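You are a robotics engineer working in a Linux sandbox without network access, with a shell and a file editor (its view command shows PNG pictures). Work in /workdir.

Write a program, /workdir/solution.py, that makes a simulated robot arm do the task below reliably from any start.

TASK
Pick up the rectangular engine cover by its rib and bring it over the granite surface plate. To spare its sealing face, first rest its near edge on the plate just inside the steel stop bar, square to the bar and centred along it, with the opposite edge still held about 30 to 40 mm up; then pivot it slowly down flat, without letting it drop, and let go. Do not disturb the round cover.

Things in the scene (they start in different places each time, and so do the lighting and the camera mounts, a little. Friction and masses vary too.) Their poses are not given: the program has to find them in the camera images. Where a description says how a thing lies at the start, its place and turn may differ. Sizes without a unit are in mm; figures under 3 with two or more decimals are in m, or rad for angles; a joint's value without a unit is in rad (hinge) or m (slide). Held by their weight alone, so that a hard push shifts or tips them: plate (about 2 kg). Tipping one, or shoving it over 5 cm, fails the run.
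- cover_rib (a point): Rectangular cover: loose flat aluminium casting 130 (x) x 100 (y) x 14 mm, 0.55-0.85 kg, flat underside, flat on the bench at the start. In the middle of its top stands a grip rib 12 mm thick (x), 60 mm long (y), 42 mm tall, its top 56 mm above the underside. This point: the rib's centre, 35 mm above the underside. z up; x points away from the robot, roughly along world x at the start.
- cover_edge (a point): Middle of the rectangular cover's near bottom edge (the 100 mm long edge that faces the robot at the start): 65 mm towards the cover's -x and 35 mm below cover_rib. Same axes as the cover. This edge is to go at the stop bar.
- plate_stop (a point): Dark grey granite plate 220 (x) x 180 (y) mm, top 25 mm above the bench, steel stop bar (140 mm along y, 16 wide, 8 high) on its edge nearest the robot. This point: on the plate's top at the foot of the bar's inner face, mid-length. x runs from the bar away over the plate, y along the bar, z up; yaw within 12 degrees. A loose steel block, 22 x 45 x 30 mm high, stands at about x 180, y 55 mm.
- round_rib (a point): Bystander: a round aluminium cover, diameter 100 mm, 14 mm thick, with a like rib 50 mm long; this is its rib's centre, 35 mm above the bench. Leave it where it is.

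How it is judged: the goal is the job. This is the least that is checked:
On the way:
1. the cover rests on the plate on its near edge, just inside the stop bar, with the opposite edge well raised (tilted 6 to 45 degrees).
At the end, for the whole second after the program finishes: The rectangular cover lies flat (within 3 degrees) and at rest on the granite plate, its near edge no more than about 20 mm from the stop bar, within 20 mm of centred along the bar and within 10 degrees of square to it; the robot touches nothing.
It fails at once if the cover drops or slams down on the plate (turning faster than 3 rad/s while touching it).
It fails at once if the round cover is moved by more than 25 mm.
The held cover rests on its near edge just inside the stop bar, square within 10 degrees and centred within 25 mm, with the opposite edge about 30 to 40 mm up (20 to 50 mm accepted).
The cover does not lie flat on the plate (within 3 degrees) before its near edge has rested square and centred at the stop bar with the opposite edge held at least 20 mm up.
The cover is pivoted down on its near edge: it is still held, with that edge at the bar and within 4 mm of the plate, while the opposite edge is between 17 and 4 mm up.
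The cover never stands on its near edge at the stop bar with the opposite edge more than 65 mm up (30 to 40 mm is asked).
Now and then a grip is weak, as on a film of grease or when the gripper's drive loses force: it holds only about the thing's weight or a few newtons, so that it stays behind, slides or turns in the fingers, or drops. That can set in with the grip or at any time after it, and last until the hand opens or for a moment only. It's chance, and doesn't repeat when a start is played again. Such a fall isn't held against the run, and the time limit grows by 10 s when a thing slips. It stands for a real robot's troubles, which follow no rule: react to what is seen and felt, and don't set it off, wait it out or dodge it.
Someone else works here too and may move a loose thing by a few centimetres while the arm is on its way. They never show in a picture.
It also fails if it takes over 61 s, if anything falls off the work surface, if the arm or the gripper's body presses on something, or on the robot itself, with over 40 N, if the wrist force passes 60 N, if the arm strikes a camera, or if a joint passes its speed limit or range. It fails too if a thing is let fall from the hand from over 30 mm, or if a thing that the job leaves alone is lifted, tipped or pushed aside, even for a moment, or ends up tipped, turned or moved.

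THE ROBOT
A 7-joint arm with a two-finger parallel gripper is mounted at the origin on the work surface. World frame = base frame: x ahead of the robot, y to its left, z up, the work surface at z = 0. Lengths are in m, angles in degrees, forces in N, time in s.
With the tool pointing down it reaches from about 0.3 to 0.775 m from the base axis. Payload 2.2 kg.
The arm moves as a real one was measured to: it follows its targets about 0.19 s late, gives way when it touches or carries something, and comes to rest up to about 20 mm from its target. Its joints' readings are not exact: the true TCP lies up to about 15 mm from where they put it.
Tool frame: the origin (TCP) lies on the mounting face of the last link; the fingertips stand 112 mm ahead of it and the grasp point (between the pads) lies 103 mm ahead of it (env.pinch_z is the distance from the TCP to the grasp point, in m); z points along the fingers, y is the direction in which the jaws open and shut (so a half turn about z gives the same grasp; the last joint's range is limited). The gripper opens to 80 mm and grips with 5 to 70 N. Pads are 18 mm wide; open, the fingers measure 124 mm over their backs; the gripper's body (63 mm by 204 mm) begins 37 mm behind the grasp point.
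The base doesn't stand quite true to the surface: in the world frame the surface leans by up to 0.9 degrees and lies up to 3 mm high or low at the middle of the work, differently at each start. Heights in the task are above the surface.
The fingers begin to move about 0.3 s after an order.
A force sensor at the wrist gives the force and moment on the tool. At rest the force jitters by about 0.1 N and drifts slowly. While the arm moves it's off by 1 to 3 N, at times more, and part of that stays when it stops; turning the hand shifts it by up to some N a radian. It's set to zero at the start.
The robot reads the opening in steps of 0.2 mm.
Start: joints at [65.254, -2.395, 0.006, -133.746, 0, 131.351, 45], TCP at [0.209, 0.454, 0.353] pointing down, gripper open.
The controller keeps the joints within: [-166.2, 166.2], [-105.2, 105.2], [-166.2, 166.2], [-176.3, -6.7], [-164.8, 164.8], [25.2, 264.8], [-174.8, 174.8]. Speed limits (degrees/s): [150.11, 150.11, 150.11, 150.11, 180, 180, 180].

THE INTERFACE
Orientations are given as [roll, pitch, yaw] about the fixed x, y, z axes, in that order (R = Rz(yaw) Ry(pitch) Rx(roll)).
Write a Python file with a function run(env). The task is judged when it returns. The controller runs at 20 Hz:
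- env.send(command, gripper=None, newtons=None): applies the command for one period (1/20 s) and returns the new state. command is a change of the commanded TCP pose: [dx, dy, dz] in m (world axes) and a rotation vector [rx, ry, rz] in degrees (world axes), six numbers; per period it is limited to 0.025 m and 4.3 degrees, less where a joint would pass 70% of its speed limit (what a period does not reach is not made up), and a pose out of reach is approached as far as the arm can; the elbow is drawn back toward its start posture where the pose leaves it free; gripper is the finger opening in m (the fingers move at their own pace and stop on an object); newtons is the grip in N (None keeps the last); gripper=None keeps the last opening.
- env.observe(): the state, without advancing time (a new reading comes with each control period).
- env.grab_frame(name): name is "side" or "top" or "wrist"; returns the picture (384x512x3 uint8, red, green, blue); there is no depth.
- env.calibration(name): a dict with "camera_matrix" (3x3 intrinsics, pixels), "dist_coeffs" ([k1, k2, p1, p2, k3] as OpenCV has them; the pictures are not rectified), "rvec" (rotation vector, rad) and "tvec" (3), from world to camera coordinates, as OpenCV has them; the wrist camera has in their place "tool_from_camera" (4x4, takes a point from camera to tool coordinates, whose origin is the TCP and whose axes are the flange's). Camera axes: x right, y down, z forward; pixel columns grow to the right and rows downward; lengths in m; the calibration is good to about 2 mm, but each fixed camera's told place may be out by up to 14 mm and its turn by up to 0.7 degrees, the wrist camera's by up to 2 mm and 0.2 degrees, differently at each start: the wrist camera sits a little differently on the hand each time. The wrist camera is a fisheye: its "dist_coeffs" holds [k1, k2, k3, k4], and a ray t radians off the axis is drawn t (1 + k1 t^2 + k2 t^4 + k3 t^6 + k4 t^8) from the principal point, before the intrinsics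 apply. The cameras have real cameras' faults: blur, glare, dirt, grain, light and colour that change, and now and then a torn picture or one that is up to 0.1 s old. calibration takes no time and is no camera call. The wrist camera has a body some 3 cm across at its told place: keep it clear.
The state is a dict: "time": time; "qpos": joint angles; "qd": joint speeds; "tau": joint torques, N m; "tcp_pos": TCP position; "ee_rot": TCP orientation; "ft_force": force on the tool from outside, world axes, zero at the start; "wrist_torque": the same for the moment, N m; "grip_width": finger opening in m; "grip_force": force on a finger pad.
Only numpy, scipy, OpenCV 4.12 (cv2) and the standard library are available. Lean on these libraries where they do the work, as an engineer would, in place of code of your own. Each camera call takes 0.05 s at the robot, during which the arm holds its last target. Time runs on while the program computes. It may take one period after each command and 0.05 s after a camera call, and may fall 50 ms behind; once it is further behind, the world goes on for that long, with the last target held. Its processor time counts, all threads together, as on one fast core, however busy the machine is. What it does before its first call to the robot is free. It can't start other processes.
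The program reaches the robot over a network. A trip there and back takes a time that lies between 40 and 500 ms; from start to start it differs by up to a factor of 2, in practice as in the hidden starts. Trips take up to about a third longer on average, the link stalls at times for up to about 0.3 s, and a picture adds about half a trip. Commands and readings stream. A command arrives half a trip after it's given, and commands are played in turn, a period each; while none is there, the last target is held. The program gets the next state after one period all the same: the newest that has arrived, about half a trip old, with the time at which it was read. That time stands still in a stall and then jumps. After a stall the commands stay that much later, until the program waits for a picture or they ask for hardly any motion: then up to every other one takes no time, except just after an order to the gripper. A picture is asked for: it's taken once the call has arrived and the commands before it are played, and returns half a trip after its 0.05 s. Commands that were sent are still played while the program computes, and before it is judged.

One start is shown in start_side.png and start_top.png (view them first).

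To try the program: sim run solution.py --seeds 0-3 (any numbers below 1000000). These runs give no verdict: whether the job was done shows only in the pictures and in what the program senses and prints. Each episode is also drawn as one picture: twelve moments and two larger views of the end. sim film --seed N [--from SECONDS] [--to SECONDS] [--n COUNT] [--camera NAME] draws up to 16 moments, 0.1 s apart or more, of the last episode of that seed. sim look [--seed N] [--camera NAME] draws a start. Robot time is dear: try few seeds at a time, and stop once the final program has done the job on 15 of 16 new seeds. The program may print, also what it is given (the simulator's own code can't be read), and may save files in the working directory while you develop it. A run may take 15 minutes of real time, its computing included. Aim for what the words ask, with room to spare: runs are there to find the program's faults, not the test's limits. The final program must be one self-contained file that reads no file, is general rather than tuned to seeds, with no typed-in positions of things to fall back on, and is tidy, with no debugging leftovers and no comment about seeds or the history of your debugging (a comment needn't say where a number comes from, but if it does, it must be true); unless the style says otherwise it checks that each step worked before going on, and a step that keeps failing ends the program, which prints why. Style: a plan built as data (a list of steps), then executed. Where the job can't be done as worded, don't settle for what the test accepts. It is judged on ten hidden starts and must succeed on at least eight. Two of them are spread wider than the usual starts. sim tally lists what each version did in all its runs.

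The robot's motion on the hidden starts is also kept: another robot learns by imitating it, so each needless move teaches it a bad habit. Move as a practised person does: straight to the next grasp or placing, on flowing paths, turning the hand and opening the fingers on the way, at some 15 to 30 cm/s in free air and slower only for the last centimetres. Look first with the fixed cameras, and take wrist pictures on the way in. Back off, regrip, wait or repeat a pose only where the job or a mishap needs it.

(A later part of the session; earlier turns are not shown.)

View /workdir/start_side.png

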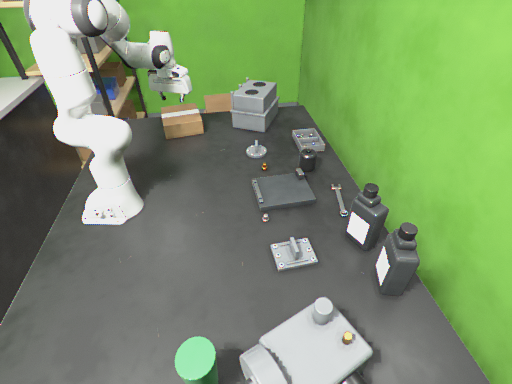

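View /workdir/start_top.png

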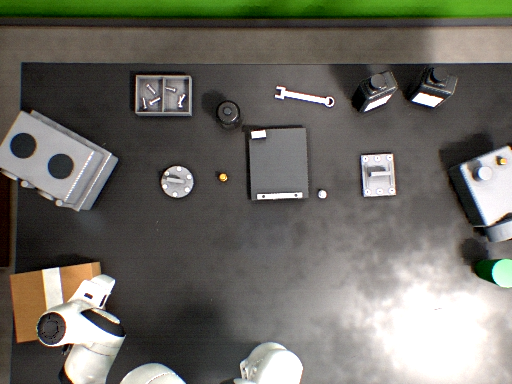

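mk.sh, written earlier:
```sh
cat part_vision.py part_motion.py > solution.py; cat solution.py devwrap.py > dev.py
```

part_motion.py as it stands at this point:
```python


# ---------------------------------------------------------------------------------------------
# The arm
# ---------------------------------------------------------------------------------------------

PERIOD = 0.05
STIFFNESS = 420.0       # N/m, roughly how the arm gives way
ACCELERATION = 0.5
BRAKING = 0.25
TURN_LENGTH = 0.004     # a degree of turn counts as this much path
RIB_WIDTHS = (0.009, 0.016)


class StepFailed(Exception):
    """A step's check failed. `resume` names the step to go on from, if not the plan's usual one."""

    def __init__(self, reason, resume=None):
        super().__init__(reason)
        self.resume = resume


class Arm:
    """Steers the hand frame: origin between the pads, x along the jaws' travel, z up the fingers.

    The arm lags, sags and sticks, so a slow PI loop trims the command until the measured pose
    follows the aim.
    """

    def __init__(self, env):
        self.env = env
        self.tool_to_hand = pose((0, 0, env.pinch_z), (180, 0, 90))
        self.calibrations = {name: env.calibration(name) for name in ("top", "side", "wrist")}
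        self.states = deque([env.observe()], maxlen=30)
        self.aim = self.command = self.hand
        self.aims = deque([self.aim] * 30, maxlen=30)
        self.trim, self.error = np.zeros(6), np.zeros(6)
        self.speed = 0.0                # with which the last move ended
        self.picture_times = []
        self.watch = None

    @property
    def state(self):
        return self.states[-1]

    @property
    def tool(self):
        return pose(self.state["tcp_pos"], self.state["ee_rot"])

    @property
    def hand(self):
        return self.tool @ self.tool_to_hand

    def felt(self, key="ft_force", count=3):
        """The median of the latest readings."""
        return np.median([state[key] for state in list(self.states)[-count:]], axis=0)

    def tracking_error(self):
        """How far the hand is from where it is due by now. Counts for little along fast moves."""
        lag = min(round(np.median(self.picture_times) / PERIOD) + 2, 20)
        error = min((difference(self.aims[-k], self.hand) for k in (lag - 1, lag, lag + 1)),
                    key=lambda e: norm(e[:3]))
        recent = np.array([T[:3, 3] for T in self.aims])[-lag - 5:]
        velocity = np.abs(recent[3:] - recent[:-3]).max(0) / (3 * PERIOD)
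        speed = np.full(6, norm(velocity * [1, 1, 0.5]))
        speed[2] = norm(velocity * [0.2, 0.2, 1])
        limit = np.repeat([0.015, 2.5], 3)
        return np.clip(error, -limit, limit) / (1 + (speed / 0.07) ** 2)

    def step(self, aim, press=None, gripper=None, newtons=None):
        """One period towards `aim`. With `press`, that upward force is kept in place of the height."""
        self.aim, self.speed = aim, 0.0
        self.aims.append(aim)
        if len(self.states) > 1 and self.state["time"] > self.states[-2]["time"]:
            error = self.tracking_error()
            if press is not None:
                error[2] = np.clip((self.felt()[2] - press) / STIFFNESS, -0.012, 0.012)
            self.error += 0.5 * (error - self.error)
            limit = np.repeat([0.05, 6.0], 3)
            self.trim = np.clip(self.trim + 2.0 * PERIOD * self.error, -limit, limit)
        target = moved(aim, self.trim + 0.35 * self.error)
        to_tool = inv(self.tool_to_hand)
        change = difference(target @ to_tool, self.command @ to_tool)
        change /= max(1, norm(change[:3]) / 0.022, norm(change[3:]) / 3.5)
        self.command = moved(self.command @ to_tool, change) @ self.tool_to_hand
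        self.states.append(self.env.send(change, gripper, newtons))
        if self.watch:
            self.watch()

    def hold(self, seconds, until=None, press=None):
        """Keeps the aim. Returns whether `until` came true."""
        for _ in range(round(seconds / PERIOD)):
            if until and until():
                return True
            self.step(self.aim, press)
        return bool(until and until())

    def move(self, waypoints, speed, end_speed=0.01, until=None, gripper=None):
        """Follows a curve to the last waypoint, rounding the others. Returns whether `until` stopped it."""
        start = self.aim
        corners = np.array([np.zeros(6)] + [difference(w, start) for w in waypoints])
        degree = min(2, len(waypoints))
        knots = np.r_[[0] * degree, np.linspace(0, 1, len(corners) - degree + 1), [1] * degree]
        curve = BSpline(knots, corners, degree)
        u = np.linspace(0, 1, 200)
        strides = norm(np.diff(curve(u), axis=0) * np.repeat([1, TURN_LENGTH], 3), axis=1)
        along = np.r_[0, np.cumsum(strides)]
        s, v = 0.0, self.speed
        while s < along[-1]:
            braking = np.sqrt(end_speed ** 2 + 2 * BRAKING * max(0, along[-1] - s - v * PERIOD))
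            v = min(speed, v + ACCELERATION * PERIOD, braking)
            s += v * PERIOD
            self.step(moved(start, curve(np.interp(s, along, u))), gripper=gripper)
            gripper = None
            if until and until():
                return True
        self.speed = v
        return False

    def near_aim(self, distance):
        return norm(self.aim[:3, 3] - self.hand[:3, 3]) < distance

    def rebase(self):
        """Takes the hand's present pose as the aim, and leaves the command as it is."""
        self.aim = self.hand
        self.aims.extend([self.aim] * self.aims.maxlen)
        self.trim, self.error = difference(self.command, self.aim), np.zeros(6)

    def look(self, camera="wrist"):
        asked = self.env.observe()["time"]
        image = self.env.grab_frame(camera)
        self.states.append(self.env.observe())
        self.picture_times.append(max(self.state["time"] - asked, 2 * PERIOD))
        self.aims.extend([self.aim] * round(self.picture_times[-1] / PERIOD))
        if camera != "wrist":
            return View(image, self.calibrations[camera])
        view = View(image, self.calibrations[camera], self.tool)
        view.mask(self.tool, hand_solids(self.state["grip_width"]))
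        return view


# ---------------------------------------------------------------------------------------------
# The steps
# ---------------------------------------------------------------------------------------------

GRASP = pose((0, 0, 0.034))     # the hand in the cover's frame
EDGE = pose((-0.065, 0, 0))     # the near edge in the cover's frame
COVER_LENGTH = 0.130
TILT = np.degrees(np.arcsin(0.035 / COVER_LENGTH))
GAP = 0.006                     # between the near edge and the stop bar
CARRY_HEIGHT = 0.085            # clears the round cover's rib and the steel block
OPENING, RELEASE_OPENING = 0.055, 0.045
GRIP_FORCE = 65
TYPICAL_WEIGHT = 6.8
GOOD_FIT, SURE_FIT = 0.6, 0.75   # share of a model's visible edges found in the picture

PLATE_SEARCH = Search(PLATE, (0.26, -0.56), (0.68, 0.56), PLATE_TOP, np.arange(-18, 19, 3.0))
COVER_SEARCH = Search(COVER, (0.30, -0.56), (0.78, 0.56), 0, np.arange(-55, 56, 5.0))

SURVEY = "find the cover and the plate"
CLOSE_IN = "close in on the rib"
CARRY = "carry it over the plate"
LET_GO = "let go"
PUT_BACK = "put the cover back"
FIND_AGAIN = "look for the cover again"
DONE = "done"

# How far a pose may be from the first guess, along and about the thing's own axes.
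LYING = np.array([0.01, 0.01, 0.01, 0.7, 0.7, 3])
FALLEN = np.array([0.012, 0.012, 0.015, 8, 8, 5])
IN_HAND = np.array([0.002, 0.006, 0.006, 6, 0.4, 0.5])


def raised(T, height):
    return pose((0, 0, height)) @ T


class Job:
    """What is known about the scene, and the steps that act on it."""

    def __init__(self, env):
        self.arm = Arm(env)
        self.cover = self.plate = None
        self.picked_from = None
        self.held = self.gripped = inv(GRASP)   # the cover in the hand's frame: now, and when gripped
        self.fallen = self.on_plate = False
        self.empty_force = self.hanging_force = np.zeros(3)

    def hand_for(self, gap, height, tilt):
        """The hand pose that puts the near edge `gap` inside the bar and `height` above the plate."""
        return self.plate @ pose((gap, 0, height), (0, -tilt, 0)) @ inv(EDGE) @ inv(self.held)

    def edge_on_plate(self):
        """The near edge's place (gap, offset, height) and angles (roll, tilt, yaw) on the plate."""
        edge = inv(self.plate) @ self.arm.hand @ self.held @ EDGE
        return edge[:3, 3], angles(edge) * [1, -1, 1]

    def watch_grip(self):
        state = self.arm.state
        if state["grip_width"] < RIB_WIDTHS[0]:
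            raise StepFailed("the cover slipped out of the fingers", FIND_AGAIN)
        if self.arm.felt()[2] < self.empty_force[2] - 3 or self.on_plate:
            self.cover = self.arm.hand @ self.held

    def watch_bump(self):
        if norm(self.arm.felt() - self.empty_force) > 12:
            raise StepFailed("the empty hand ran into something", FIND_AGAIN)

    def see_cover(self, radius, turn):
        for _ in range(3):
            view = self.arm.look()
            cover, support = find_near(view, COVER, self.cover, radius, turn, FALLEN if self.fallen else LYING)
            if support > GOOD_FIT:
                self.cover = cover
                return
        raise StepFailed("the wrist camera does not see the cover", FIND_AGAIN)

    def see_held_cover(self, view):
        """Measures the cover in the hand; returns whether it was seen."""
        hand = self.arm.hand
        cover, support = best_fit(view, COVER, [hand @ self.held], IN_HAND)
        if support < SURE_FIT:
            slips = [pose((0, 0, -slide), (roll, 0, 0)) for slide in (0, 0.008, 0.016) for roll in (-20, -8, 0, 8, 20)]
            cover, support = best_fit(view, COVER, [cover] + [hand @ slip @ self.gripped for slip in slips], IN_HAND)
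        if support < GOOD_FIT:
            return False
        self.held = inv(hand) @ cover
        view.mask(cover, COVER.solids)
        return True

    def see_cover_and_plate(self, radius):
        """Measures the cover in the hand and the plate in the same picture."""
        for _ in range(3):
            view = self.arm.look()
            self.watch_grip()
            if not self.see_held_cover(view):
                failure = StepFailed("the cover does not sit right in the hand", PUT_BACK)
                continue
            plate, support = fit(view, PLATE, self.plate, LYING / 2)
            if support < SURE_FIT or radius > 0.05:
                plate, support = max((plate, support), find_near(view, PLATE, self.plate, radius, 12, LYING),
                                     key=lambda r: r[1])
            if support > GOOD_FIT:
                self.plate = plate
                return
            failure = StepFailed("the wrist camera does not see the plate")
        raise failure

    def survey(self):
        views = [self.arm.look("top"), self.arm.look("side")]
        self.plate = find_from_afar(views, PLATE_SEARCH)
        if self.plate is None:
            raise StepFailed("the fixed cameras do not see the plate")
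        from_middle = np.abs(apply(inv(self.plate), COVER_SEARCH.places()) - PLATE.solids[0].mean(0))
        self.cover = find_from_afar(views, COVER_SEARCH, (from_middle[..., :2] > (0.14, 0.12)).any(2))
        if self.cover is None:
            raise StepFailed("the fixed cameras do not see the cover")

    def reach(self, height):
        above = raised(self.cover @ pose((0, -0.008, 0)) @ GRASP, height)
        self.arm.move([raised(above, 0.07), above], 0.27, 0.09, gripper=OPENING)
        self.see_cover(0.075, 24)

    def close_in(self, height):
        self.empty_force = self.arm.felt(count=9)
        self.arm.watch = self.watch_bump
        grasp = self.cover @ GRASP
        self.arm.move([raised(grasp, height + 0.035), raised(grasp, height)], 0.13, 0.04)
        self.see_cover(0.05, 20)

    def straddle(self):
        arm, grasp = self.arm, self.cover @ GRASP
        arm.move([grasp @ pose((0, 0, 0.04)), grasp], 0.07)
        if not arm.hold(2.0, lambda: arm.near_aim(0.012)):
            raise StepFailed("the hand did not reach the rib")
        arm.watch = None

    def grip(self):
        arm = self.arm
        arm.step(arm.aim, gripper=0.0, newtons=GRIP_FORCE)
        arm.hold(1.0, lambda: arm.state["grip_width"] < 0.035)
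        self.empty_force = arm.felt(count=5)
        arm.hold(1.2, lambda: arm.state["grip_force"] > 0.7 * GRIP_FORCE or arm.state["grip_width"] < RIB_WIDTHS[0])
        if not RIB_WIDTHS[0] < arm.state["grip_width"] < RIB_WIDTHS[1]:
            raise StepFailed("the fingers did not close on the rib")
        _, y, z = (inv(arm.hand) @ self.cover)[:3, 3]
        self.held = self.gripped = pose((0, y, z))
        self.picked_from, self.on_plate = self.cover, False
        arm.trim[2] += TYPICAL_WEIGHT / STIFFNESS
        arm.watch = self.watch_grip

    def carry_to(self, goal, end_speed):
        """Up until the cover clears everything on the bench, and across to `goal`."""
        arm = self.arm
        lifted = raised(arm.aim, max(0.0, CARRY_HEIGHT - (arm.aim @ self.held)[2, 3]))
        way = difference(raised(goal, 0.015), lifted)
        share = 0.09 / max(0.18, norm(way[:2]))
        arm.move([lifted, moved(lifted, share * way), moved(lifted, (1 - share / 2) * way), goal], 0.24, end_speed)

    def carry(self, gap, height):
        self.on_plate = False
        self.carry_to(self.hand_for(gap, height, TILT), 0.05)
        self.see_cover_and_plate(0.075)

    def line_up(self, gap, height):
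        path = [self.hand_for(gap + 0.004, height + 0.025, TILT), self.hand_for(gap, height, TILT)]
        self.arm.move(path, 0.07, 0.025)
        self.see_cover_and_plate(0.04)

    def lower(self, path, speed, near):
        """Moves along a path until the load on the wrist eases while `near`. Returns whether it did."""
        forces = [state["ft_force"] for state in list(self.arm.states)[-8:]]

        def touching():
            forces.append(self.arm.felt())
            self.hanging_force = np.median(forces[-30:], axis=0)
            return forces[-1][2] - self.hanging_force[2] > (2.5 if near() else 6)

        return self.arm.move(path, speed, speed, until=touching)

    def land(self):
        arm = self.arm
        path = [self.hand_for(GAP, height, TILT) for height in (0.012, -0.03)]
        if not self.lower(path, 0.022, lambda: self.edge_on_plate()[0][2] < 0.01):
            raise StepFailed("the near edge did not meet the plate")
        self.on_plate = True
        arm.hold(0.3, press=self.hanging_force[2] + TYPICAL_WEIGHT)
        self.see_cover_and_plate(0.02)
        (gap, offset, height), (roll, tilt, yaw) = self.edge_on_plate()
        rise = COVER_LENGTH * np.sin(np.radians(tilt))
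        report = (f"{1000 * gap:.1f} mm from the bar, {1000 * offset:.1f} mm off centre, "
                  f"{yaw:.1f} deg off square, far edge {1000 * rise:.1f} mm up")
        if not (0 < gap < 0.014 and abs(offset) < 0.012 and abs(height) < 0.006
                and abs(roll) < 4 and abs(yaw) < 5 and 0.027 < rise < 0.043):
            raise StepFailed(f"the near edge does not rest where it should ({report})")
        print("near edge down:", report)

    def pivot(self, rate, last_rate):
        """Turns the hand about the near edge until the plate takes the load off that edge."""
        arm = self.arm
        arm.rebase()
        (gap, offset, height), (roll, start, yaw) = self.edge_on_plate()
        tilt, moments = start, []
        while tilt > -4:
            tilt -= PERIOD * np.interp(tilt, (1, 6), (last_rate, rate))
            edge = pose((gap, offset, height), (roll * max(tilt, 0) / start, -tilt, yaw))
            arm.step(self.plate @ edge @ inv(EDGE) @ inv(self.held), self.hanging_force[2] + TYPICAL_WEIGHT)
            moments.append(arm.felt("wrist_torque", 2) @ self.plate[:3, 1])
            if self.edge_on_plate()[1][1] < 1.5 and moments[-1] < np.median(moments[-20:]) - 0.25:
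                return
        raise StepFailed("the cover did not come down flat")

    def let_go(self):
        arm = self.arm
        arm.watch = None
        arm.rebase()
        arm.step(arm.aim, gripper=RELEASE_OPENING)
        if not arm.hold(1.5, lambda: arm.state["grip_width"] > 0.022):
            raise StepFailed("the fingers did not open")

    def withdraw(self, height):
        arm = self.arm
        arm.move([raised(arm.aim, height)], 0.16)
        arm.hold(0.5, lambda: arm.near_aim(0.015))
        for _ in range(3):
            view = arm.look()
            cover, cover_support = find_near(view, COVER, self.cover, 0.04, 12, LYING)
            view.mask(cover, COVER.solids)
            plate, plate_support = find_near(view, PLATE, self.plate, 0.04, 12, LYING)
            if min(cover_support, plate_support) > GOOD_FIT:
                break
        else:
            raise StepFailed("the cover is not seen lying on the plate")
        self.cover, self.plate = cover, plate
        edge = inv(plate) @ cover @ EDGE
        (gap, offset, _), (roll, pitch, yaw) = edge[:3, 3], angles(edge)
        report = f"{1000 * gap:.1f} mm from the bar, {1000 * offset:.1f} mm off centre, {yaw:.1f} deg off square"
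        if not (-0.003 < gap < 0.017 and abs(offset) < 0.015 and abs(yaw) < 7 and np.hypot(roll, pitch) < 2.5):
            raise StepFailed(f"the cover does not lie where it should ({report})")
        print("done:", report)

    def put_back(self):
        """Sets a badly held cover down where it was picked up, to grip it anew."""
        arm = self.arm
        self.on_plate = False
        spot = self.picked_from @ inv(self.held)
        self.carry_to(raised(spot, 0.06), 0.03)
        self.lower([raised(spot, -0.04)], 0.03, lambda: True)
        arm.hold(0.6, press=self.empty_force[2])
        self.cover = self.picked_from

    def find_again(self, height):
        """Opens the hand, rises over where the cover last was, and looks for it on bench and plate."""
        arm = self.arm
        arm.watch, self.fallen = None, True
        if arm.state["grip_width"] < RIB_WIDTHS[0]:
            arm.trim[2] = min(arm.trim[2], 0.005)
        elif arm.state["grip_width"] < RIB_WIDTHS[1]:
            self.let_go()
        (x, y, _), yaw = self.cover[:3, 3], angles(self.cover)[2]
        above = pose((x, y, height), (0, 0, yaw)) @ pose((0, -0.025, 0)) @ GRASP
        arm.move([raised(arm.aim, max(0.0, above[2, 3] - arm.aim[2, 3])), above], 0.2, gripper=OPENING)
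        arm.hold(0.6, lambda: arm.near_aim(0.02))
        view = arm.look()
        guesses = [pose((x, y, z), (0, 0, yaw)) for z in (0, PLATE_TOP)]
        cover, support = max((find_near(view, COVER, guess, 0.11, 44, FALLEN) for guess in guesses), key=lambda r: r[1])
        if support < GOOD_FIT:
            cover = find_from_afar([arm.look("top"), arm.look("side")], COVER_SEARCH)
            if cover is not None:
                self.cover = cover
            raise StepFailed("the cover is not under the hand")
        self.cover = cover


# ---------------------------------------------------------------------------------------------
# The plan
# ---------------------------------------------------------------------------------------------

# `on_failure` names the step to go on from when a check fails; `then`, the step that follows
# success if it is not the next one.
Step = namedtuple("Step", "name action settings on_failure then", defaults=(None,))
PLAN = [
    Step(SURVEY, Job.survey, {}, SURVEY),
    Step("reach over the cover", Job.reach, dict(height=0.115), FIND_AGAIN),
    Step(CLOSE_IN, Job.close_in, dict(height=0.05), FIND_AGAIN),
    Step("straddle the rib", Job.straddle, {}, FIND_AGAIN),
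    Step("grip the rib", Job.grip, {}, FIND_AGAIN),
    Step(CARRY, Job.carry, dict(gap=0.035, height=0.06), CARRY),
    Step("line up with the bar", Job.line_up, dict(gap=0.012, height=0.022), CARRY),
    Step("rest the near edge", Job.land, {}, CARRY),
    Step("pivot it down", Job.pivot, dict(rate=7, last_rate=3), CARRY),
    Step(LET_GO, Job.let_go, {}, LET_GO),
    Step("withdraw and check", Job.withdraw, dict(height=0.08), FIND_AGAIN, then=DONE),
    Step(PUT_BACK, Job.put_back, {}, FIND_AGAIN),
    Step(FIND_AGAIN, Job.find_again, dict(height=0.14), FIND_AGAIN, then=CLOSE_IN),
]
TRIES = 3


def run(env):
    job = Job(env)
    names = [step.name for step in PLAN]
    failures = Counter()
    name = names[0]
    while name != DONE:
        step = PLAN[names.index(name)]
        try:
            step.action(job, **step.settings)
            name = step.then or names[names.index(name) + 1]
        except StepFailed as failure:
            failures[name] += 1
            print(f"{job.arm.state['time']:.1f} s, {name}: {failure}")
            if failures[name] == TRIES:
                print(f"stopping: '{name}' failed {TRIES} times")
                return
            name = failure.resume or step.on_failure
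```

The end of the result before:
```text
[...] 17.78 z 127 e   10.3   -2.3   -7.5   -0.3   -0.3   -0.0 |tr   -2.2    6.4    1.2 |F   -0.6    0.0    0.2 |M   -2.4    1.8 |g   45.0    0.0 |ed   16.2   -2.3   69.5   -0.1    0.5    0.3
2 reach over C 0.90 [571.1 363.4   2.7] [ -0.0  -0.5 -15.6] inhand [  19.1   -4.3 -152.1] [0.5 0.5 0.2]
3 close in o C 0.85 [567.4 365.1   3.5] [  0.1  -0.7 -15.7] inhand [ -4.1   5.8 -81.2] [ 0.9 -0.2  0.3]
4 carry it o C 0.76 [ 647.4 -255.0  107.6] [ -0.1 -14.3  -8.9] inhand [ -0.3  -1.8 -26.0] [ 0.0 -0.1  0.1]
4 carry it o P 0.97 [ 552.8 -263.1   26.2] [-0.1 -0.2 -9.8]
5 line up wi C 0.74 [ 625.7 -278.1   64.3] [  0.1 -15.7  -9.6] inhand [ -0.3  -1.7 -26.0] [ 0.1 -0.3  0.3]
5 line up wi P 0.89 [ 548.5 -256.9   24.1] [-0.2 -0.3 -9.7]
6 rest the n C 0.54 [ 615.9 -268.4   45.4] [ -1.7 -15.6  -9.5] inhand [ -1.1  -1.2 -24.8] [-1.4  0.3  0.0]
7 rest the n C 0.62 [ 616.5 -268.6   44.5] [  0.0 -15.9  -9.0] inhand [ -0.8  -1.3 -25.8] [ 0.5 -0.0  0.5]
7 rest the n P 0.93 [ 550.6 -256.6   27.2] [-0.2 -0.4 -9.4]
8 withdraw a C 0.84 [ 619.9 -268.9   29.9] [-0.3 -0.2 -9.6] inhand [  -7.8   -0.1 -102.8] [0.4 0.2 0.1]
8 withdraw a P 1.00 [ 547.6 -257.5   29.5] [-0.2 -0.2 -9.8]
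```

```bash
cd /workdir; python3 - <<'E'
s=open('part_motion.py').read()
s=s.replace('''        asked = self.env.observe()["time"]
        image = self.env.grab_frame(camera)
        self.states.append(self.env.observe())
        self.picture_times.append(max(self.state["time"] - asked, 2 * PERIOD))
''','''        self.states.append(self.env.observe())
        asked, before = self.state["time"], self.tool
        image = self.env.grab_frame(camera)
        self.states.append(self.env.observe())
        self.picture_times.append(max(self.state["time"] - asked, 2 * PERIOD))
''')
s=s.replace('''        view = View(image, self.calibrations[camera], self.tool)
        view.mask(self.tool, hand_solids(self.state["grip_width"]))
''','''        tool = moved(self.tool, difference(before, self.tool) * PICTURE_AGE / self.picture_times[-1])
        view = View(image, self.calibrations[camera], tool)
        view.mask(tool, hand_solids(self.state["grip_width"]))
''')
s=s.replace("RIB_WIDTHS = (0.009, 0.016)\n","PICTURE_AGE = 0.06      # a picture is about this much older than the state that comes with it\n")
s=s.replace("GRIP_FORCE = 65\n","GRIP_FORCE = 65\nRIB_WIDTHS = (0.009, 0.016)     # finger openings that mean the rib is held\n")
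s=s.replace("        hand = self.arm.hand\n        cover, support = best_fit","        hand = view.tool @ self.arm.tool_to_hand\n        cover, support = best_fit")
s=s.replace("OPENING, RELEASE_OPENING = 0.055, 0.045","OPENING = 0.055").replace("RELEASE_OPENING","OPENING")
s=s.replace("GRASP = pose((0, 0, 0.034))","GRASP = pose((0, 0, 0.035))").replace("GAP = 0.006 ","GAP = 0.005 ")
s=s.replace("GOOD_FIT, SURE_FIT = 0.6, 0.75 ","GOOD_FIT, SURE_FIT = 0.62, 0.75")
s=s.replace("support < SURE_FIT or radius > 0.05","support < SURE_FIT or not self.on_plate")
s=s.replace('''        path = [self.hand_for(GAP, height, TILT) for height in (0.012, -0.03)]
        if not self.lower(path, 0.022,''','''        arm.move([self.hand_for(GAP + 0.001, 0.009, TILT)], 0.045, 0.03)
        if not self.lower([self.hand_for(GAP, height, TILT) for height in (0.004, -0.03)], 0.02,''')
s=s.replace('dict(gap=0.012, height=0.022)','dict(gap=0.011, height=0.026)').replace("0.07, 0.025)","0.07, 0.035)")
open('part_motion.py','w').write(s)
E
sh mk.sh; sim run dev.py --seeds 4-11 | grep -v drawn
```

```text
seed 4: ran (18.87 s, 0.31 s of it while the program computed)
  peaks (forces smoothed over 0.04 s; joint_speed as a share of its limit): {'wrist_N': 8.22, 'joint_speed': 0.25}
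  printed:
    near edge down: 9.6 mm from the bar, -2.5 mm off centre, 0.1 deg off square, far edge 36.3 mm up
    done: 13.5 mm from the bar, -0.9 mm off centre, 0.2 deg off square
    data/r_55212.pkl trip 0.24 2C:0.98 3C:0.92 4C:0.91 4P:0.90 5C:0.82 5P:0.88 6C:0.82 6P:0.91 7C:0.91 7P:0.92
    find@0.0 reach@0.4 close@3.0 straddle@4.0 grip@4.9 carry@6.0 line@9.5 rest@10.4 pivot@12.1 let@15.4 withdraw@16.1
seed 5: ran (17.85 s, 0.21 s of it while the program computed)
  peaks (forces smoothed over 0.04 s; joint_speed as a share of its limit): {'wrist_N': 9.03, 'joint_speed': 0.23}
  printed:
    near edge down: 9.3 mm from the bar, 1.5 mm off centre, 0.1 deg off square, far edge 36.6 mm up
    done: 10.3 mm from the bar, 2.2 mm off centre, 0.8 deg off square
    data/r_104918.pkl trip 0.27 2C:1.00 3C:0.99 4C:0.93 4P:0.94 5C:0.94 5P:0.92 6C:0.92 6P:0.96 7C:0.96 7P:0.98
    find@0.0 reach@0.5 close@3.8 straddle@4.7 grip@5.6 carry@6.5 line@8.8 rest@9.7 pivot@11.4 let@14.4 withdraw@15.0
seed 6: ran (18.16 s, 0.23 s of it while the program computed)
  peaks (forces smoothed over 0.04 s; joint_speed as a share of its limit): {'wrist_N': 7.55, 'joint_speed': 0.23}
  printed:
    near edge down: 6.2 mm from the bar, -0.8 mm off centre, 0.3 deg off square, far edge 35.6 mm up
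    done: 7.8 mm from the bar, 1.2 mm off centre, 0.1 deg off square
    data/r_414129.pkl trip 0.25 2C:0.98 3C:0.96 4C:0.92 4P:0.91 5C:0.83 5P:0.84 6C:0.89 6P:0.92 7C:0.91 7P:0.96
    find@0.0 reach@0.4 close@4.1 straddle@5.1 grip@5.9 carry@6.9 line@9.0 rest@9.8 pivot@11.8 let@14.3 withdraw@15.0
seed 7: ran (18.72 s, 0.21 s of it while the program computed)
  peaks (forces smoothed over 0.04 s; joint_speed as a share of its limit): {'wrist_N': 8.22, 'joint_speed': 0.28}
  printed:
    near edge down: 7.3 mm from the bar, -1.5 mm off centre, 0.2 deg off square, far edge 35.5 mm up
    done: 9.7 mm from the bar, -1.3 mm off centre, 0.4 deg off square
    data/r_190300.pkl trip 0.28 2C:0.95 3C:0.90 4C:0.88 4P:1.00 5C:0.83 5P:1.00 6C:0.90 6P:0.94 7C:0.99 7P:0.95
    find@0.0 reach@0.4 close@3.5 straddle@4.5 grip@5.4 carry@6.3 line@9.4 rest@10.4 pivot@12.5 let@15.2 withdraw@15.9
seed 8: ran (16.95 s, 0.32 s of it while the program computed)
  peaks (forces smoothed over 0.04 s; joint_speed as a share of its limit): {'wrist_N': 8.5, 'joint_speed': 0.34}; upsets: ['cover was moved 16 mm at 2.1 s']
  printed:
    near edge down: 5.9 mm from the bar, -0.8 mm off centre, 0.4 deg off square, far edge 35.2 mm up
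    done: 9.9 mm from the bar, 0.3 mm off centre, 0.7 deg off square
    data/r_477273.pkl trip 0.18 2C:0.95 3C:0.91 4C:0.77 4P:0.84 5C:0.75 5P:0.95 6C:0.74 6P:0.86 7C:0.87 7P:0.89
    find@0.0 reach@0.3 close@2.8 straddle@3.8 grip@4.7 carry@5.6 line@8.2 rest@9.0 pivot@10.8 let@13.2 withdraw@14.0
seed 9: ran (17.61 s, 0.21 s of it while the program computed)
  peaks (forces smoothed over 0.04 s; joint_speed as a share of its limit): {'wrist_N': 8.42, 'joint_speed': 0.27}; upsets: ['cover was moved 22 mm at 3.1 s']
  printed:
    near edge down: 5.6 mm from the bar, -0.4 mm off centre, 0.2 deg off square, far edge 35.6 mm up
    done: 9.6 mm from the bar, -0.1 mm off centre, 0.3 deg off square
    data/r_14787.pkl trip 0.22 2C:1.00 3C:1.00 4C:0.91 4P:0.98 5C:0.85 5P:0.96 6C:0.91 6P:0.97 7C:0.99 7P:0.97
    find@0.0 reach@0.3 close@3.5 straddle@4.5 grip@5.4 carry@6.3 line@8.2 rest@9.1 pivot@11.0 let@14.1 withdraw@14.7
seed 10: ran (19.84 s, 0.21 s of it while the program computed)
  peaks (forces smoothed over 0.04 s; joint_speed as a share of its limit): {'wrist_N': 7.22, 'joint_speed': 0.35}
  printed:
    near edge down: 7.8 mm from the bar, -3.0 mm off centre, -0.5 deg off square, far edge 36.7 mm up
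    done: 11.0 mm from the bar, -2.4 mm off centre, -0.6 deg off square
    data/r_327407.pkl trip 0.31 2C:0.98 3C:0.99 4C:0.96 4P:1.00 5C:0.90 5P:1.00 6C:0.89 6P:0.92 7C:0.99 7P:0.98
    find@0.0 reach@0.4 close@3.5 straddle@4.5 grip@5.5 carry@6.7 line@9.8 rest@10.8 pivot@12.9 let@16.1 withdraw@16.9
seed 11: ran (16.31 s, 0.28 s of it while the program computed)
  peaks (forces smoothed over 0.04 s; joint_speed as a share of its limit): {'wrist_N': 8.03, 'joint_speed': 0.22}
  printed:
    near edge down: 6.2 mm from the bar, -1.9 mm off centre, 0.3 deg off square, far edge 35.9 mm up
    done: 8.4 mm from the bar, 0.8 mm off centre, 0.1 deg off square
    data/r_10497.pkl trip 0.20 2C:0.98 3C:0.94 4C:0.79 4P:0.83 5C:0.79 5P:0.84 6C:0.73 6P:0.89 7C:0.85 7P:0.92
    find@0.0 reach@0.3 close@2.2 straddle@3.2 grip@4.1 carry@5.2 line@7.7 rest@8.6 pivot@10.3 let@13.0 withdraw@13.6
8 run
```

```bash
cd /workdir; python3 - <<'E'
s=open('part_motion.py').read()
s=s.replace('''            edge = pose((gap, offset, height), (roll * max(tilt, 0) / start, -tilt, yaw))
''','''            left = max(tilt, 0) / start
            edge = pose((gap, offset, height), (left * roll, -tilt, yaw))
''').replace('''np.median(moments[-20:]) - 0.25:
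                return
''','''np.median(moments[-20:]) - 0.25:
                arm.step(arm.hand)      # takes back the turn that was sent ahead
                return
''').replace('''        arm.watch = None
        arm.rebase()
        arm.step(arm.aim, gripper=OPENING)''','''        arm.watch = None
        arm.rebase()
        arm.step(arm.aim, gripper=OPENING)''')
open('part_motion.py','w').write(s)
E
cat > inject.py <<'E'

_send = _Env.send; _inj = dict(k=None, done=False)
def _faulty(s, c, g=None, n=None):
    name, i0, _ = REC['steps'][-1]; k = len(REC['log']) - i0
    if _inj['k'] is None and name.startswith(PHASE) and k >= AT: _inj['k'] = 0
    if _inj['k'] is not None:
        _inj['k'] += 1
        if MODE == 'drop':
            if _inj['k'] == 1: g = 0.016
            if _inj['k'] == 9: g = 0.0
        elif _inj['k'] == 1: g, n = 0.0, 5
    return _send(s, c, g, n)
_Env.send = _faulty
E
sh mk.sh; t(){ (cat dev.py; echo "PHASE,AT,MODE='$1',$2,'$3'"; cat inject.py) > inj.py; sim run inj.py --seeds $4; }; t carry 0 drop 4; t carry 30 drop 5; t line 3 drop 6; t rest 0 weak 7
```

```text
seed 4: ran (24.83 s, 0.36 s of it while the program computed)
  peaks (forces smoothed over 0.04 s; joint_speed as a share of its limit): {'wrist_N': 10.94, 'joint_speed': 0.26}
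  printed:
    7.2 s, carry it over the plate: the cover slipped out of the fingers
    near edge down: 7.8 mm from the bar, -2.1 mm off centre, -0.2 deg off square, far edge 35.8 mm up
    done: 11.2 mm from the bar, -0.2 mm off centre, -0.1 deg off square
    data/r_55212.pkl trip 0.24 2C:0.97 3C:0.90 4C:0.93 5C:0.94 6C:0.89 6P:0.97 7C:0.82 7P:0.91 8C:0.80 8P:0.95 9C:0.90 9P:0.91
    find@0.0 reach@0.4 close@3.0 straddle@4.0 grip@5.0 carry@6.1 look@7.2 close@9.1 straddle@10.4 grip@11.3 carry@12.3 line@15.7 rest@16.6 pivot@18.2 let@21.5 withdraw@22.1
seed 4 drawn, picture: /workdir/pics/film_35_4.png
1 run
seed 5: ran (23.22 s, 0.35 s of it while the program computed)
  peaks (forces smoothed over 0.04 s; joint_speed as a share of its limit): {'wrist_N': 8.99, 'joint_speed': 0.32}
  printed:
    8.9 s, carry it over the plate: the cover slipped out of the fingers
    near edge down: 5.0 mm from the bar, 0.5 mm off centre, 0.1 deg off square, far edge 36.2 mm up
    done: 6.2 mm from the bar, 1.7 mm off centre, 0.3 deg off square
    data/r_104918.pkl trip 0.20 2C:1.00 3C:0.99 4C:0.45 6C:0.99 7C:0.98 8C:0.96 8P:1.00 9C:0.96 9P:0.90 10C:0.83 10P:0.95 11C:0.96 11P:0.94
    find@0.0 reach@0.5 close@3.8 straddle@4.7 grip@5.5 carry@6.5 look@8.9 close@10.3 straddle@11.4 grip@12.3 carry@13.2 line@14.5 rest@15.4 pivot@16.9 let@20.0 withdraw@20.6
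seed 5 drawn, picture: /workdir/pics/film_36_5.png
1 run
seed 6: ran (25.9 s, 0.4 s of it while the program computed)
  peaks (forces smoothed over 0.04 s; joint_speed as a share of its limit): {'wrist_N': 7.86, 'joint_speed': 0.25}
  printed:
    10.2 s, rest the near edge: the cover slipped out of the fingers
    near edge down: 4.1 mm from the bar, -1.7 mm off centre, 0.0 deg off square, far edge 35.5 mm up
    done: 5.1 mm from the bar, 0.7 mm off centre, 0.5 deg off square
    data/r_414129.pkl trip 0.30 2C:0.98 3C:0.96 4C:0.92 4P:0.91 5C:0.65 5P:0.96 6C:0.97 7C:0.98 8C:0.91 8P:0.89 9C:0.92 9P:0.91 10C:0.87 10P:0.89 11C:0.92 11P:0.96
    find@0.0 reach@0.4 close@4.1 straddle@5.1 grip@5.9 carry@6.9 line@9.0 rest@9.8 look@10.2 close@11.7 straddle@13.0 grip@14.0 carry@14.9 line@16.3 rest@17.4 pivot@19.2 let@22.2 withdraw@22.9
seed 6 drawn, picture: /workdir/pics/film_37_6.png
1 run
seed 7: ran (37.95 s, 0.52 s of it while the program computed)
  peaks (forces smoothed over 0.04 s; joint_speed as a share of its limit): {'wrist_N': 8.26, 'joint_speed': 0.28}
  printed:
    13.7 s, rest the near edge: the cover does not sit right in the hand
    near edge down: 5.3 mm from the bar, -0.7 mm off centre, -0.2 deg off square, far edge 35.6 mm up
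    done: 8.2 mm from the bar, -0.5 mm off centre, -0.5 deg off square
    data/r_190300.pkl trip 0.28 2C:0.97 3C:0.89 4C:0.89 4P:1.00 5C:0.84 5P:1.00 6C:0.58 7C:0.60 8C:0.58 9C:0.97 10C:0.88 11C:0.88 11P:0.98 12C:0.90 12P:0.96 13C:0.91 13P:0.94 14C:0.99 14P:0.97
    find@0.0 reach@0.4 close@3.5 straddle@4.5 grip@5.4 carry@6.3 line@9.4 rest@10.4 put@13.7 look@19.5 close@21.9 straddle@23.2 grip@24.2 carry@25.2 line@28.3 rest@29.2 pivot@31.1 let@34.2 withdraw@34.9
seed 7 drawn, picture: /workdir/pics/film_38_7.png
1 run
```

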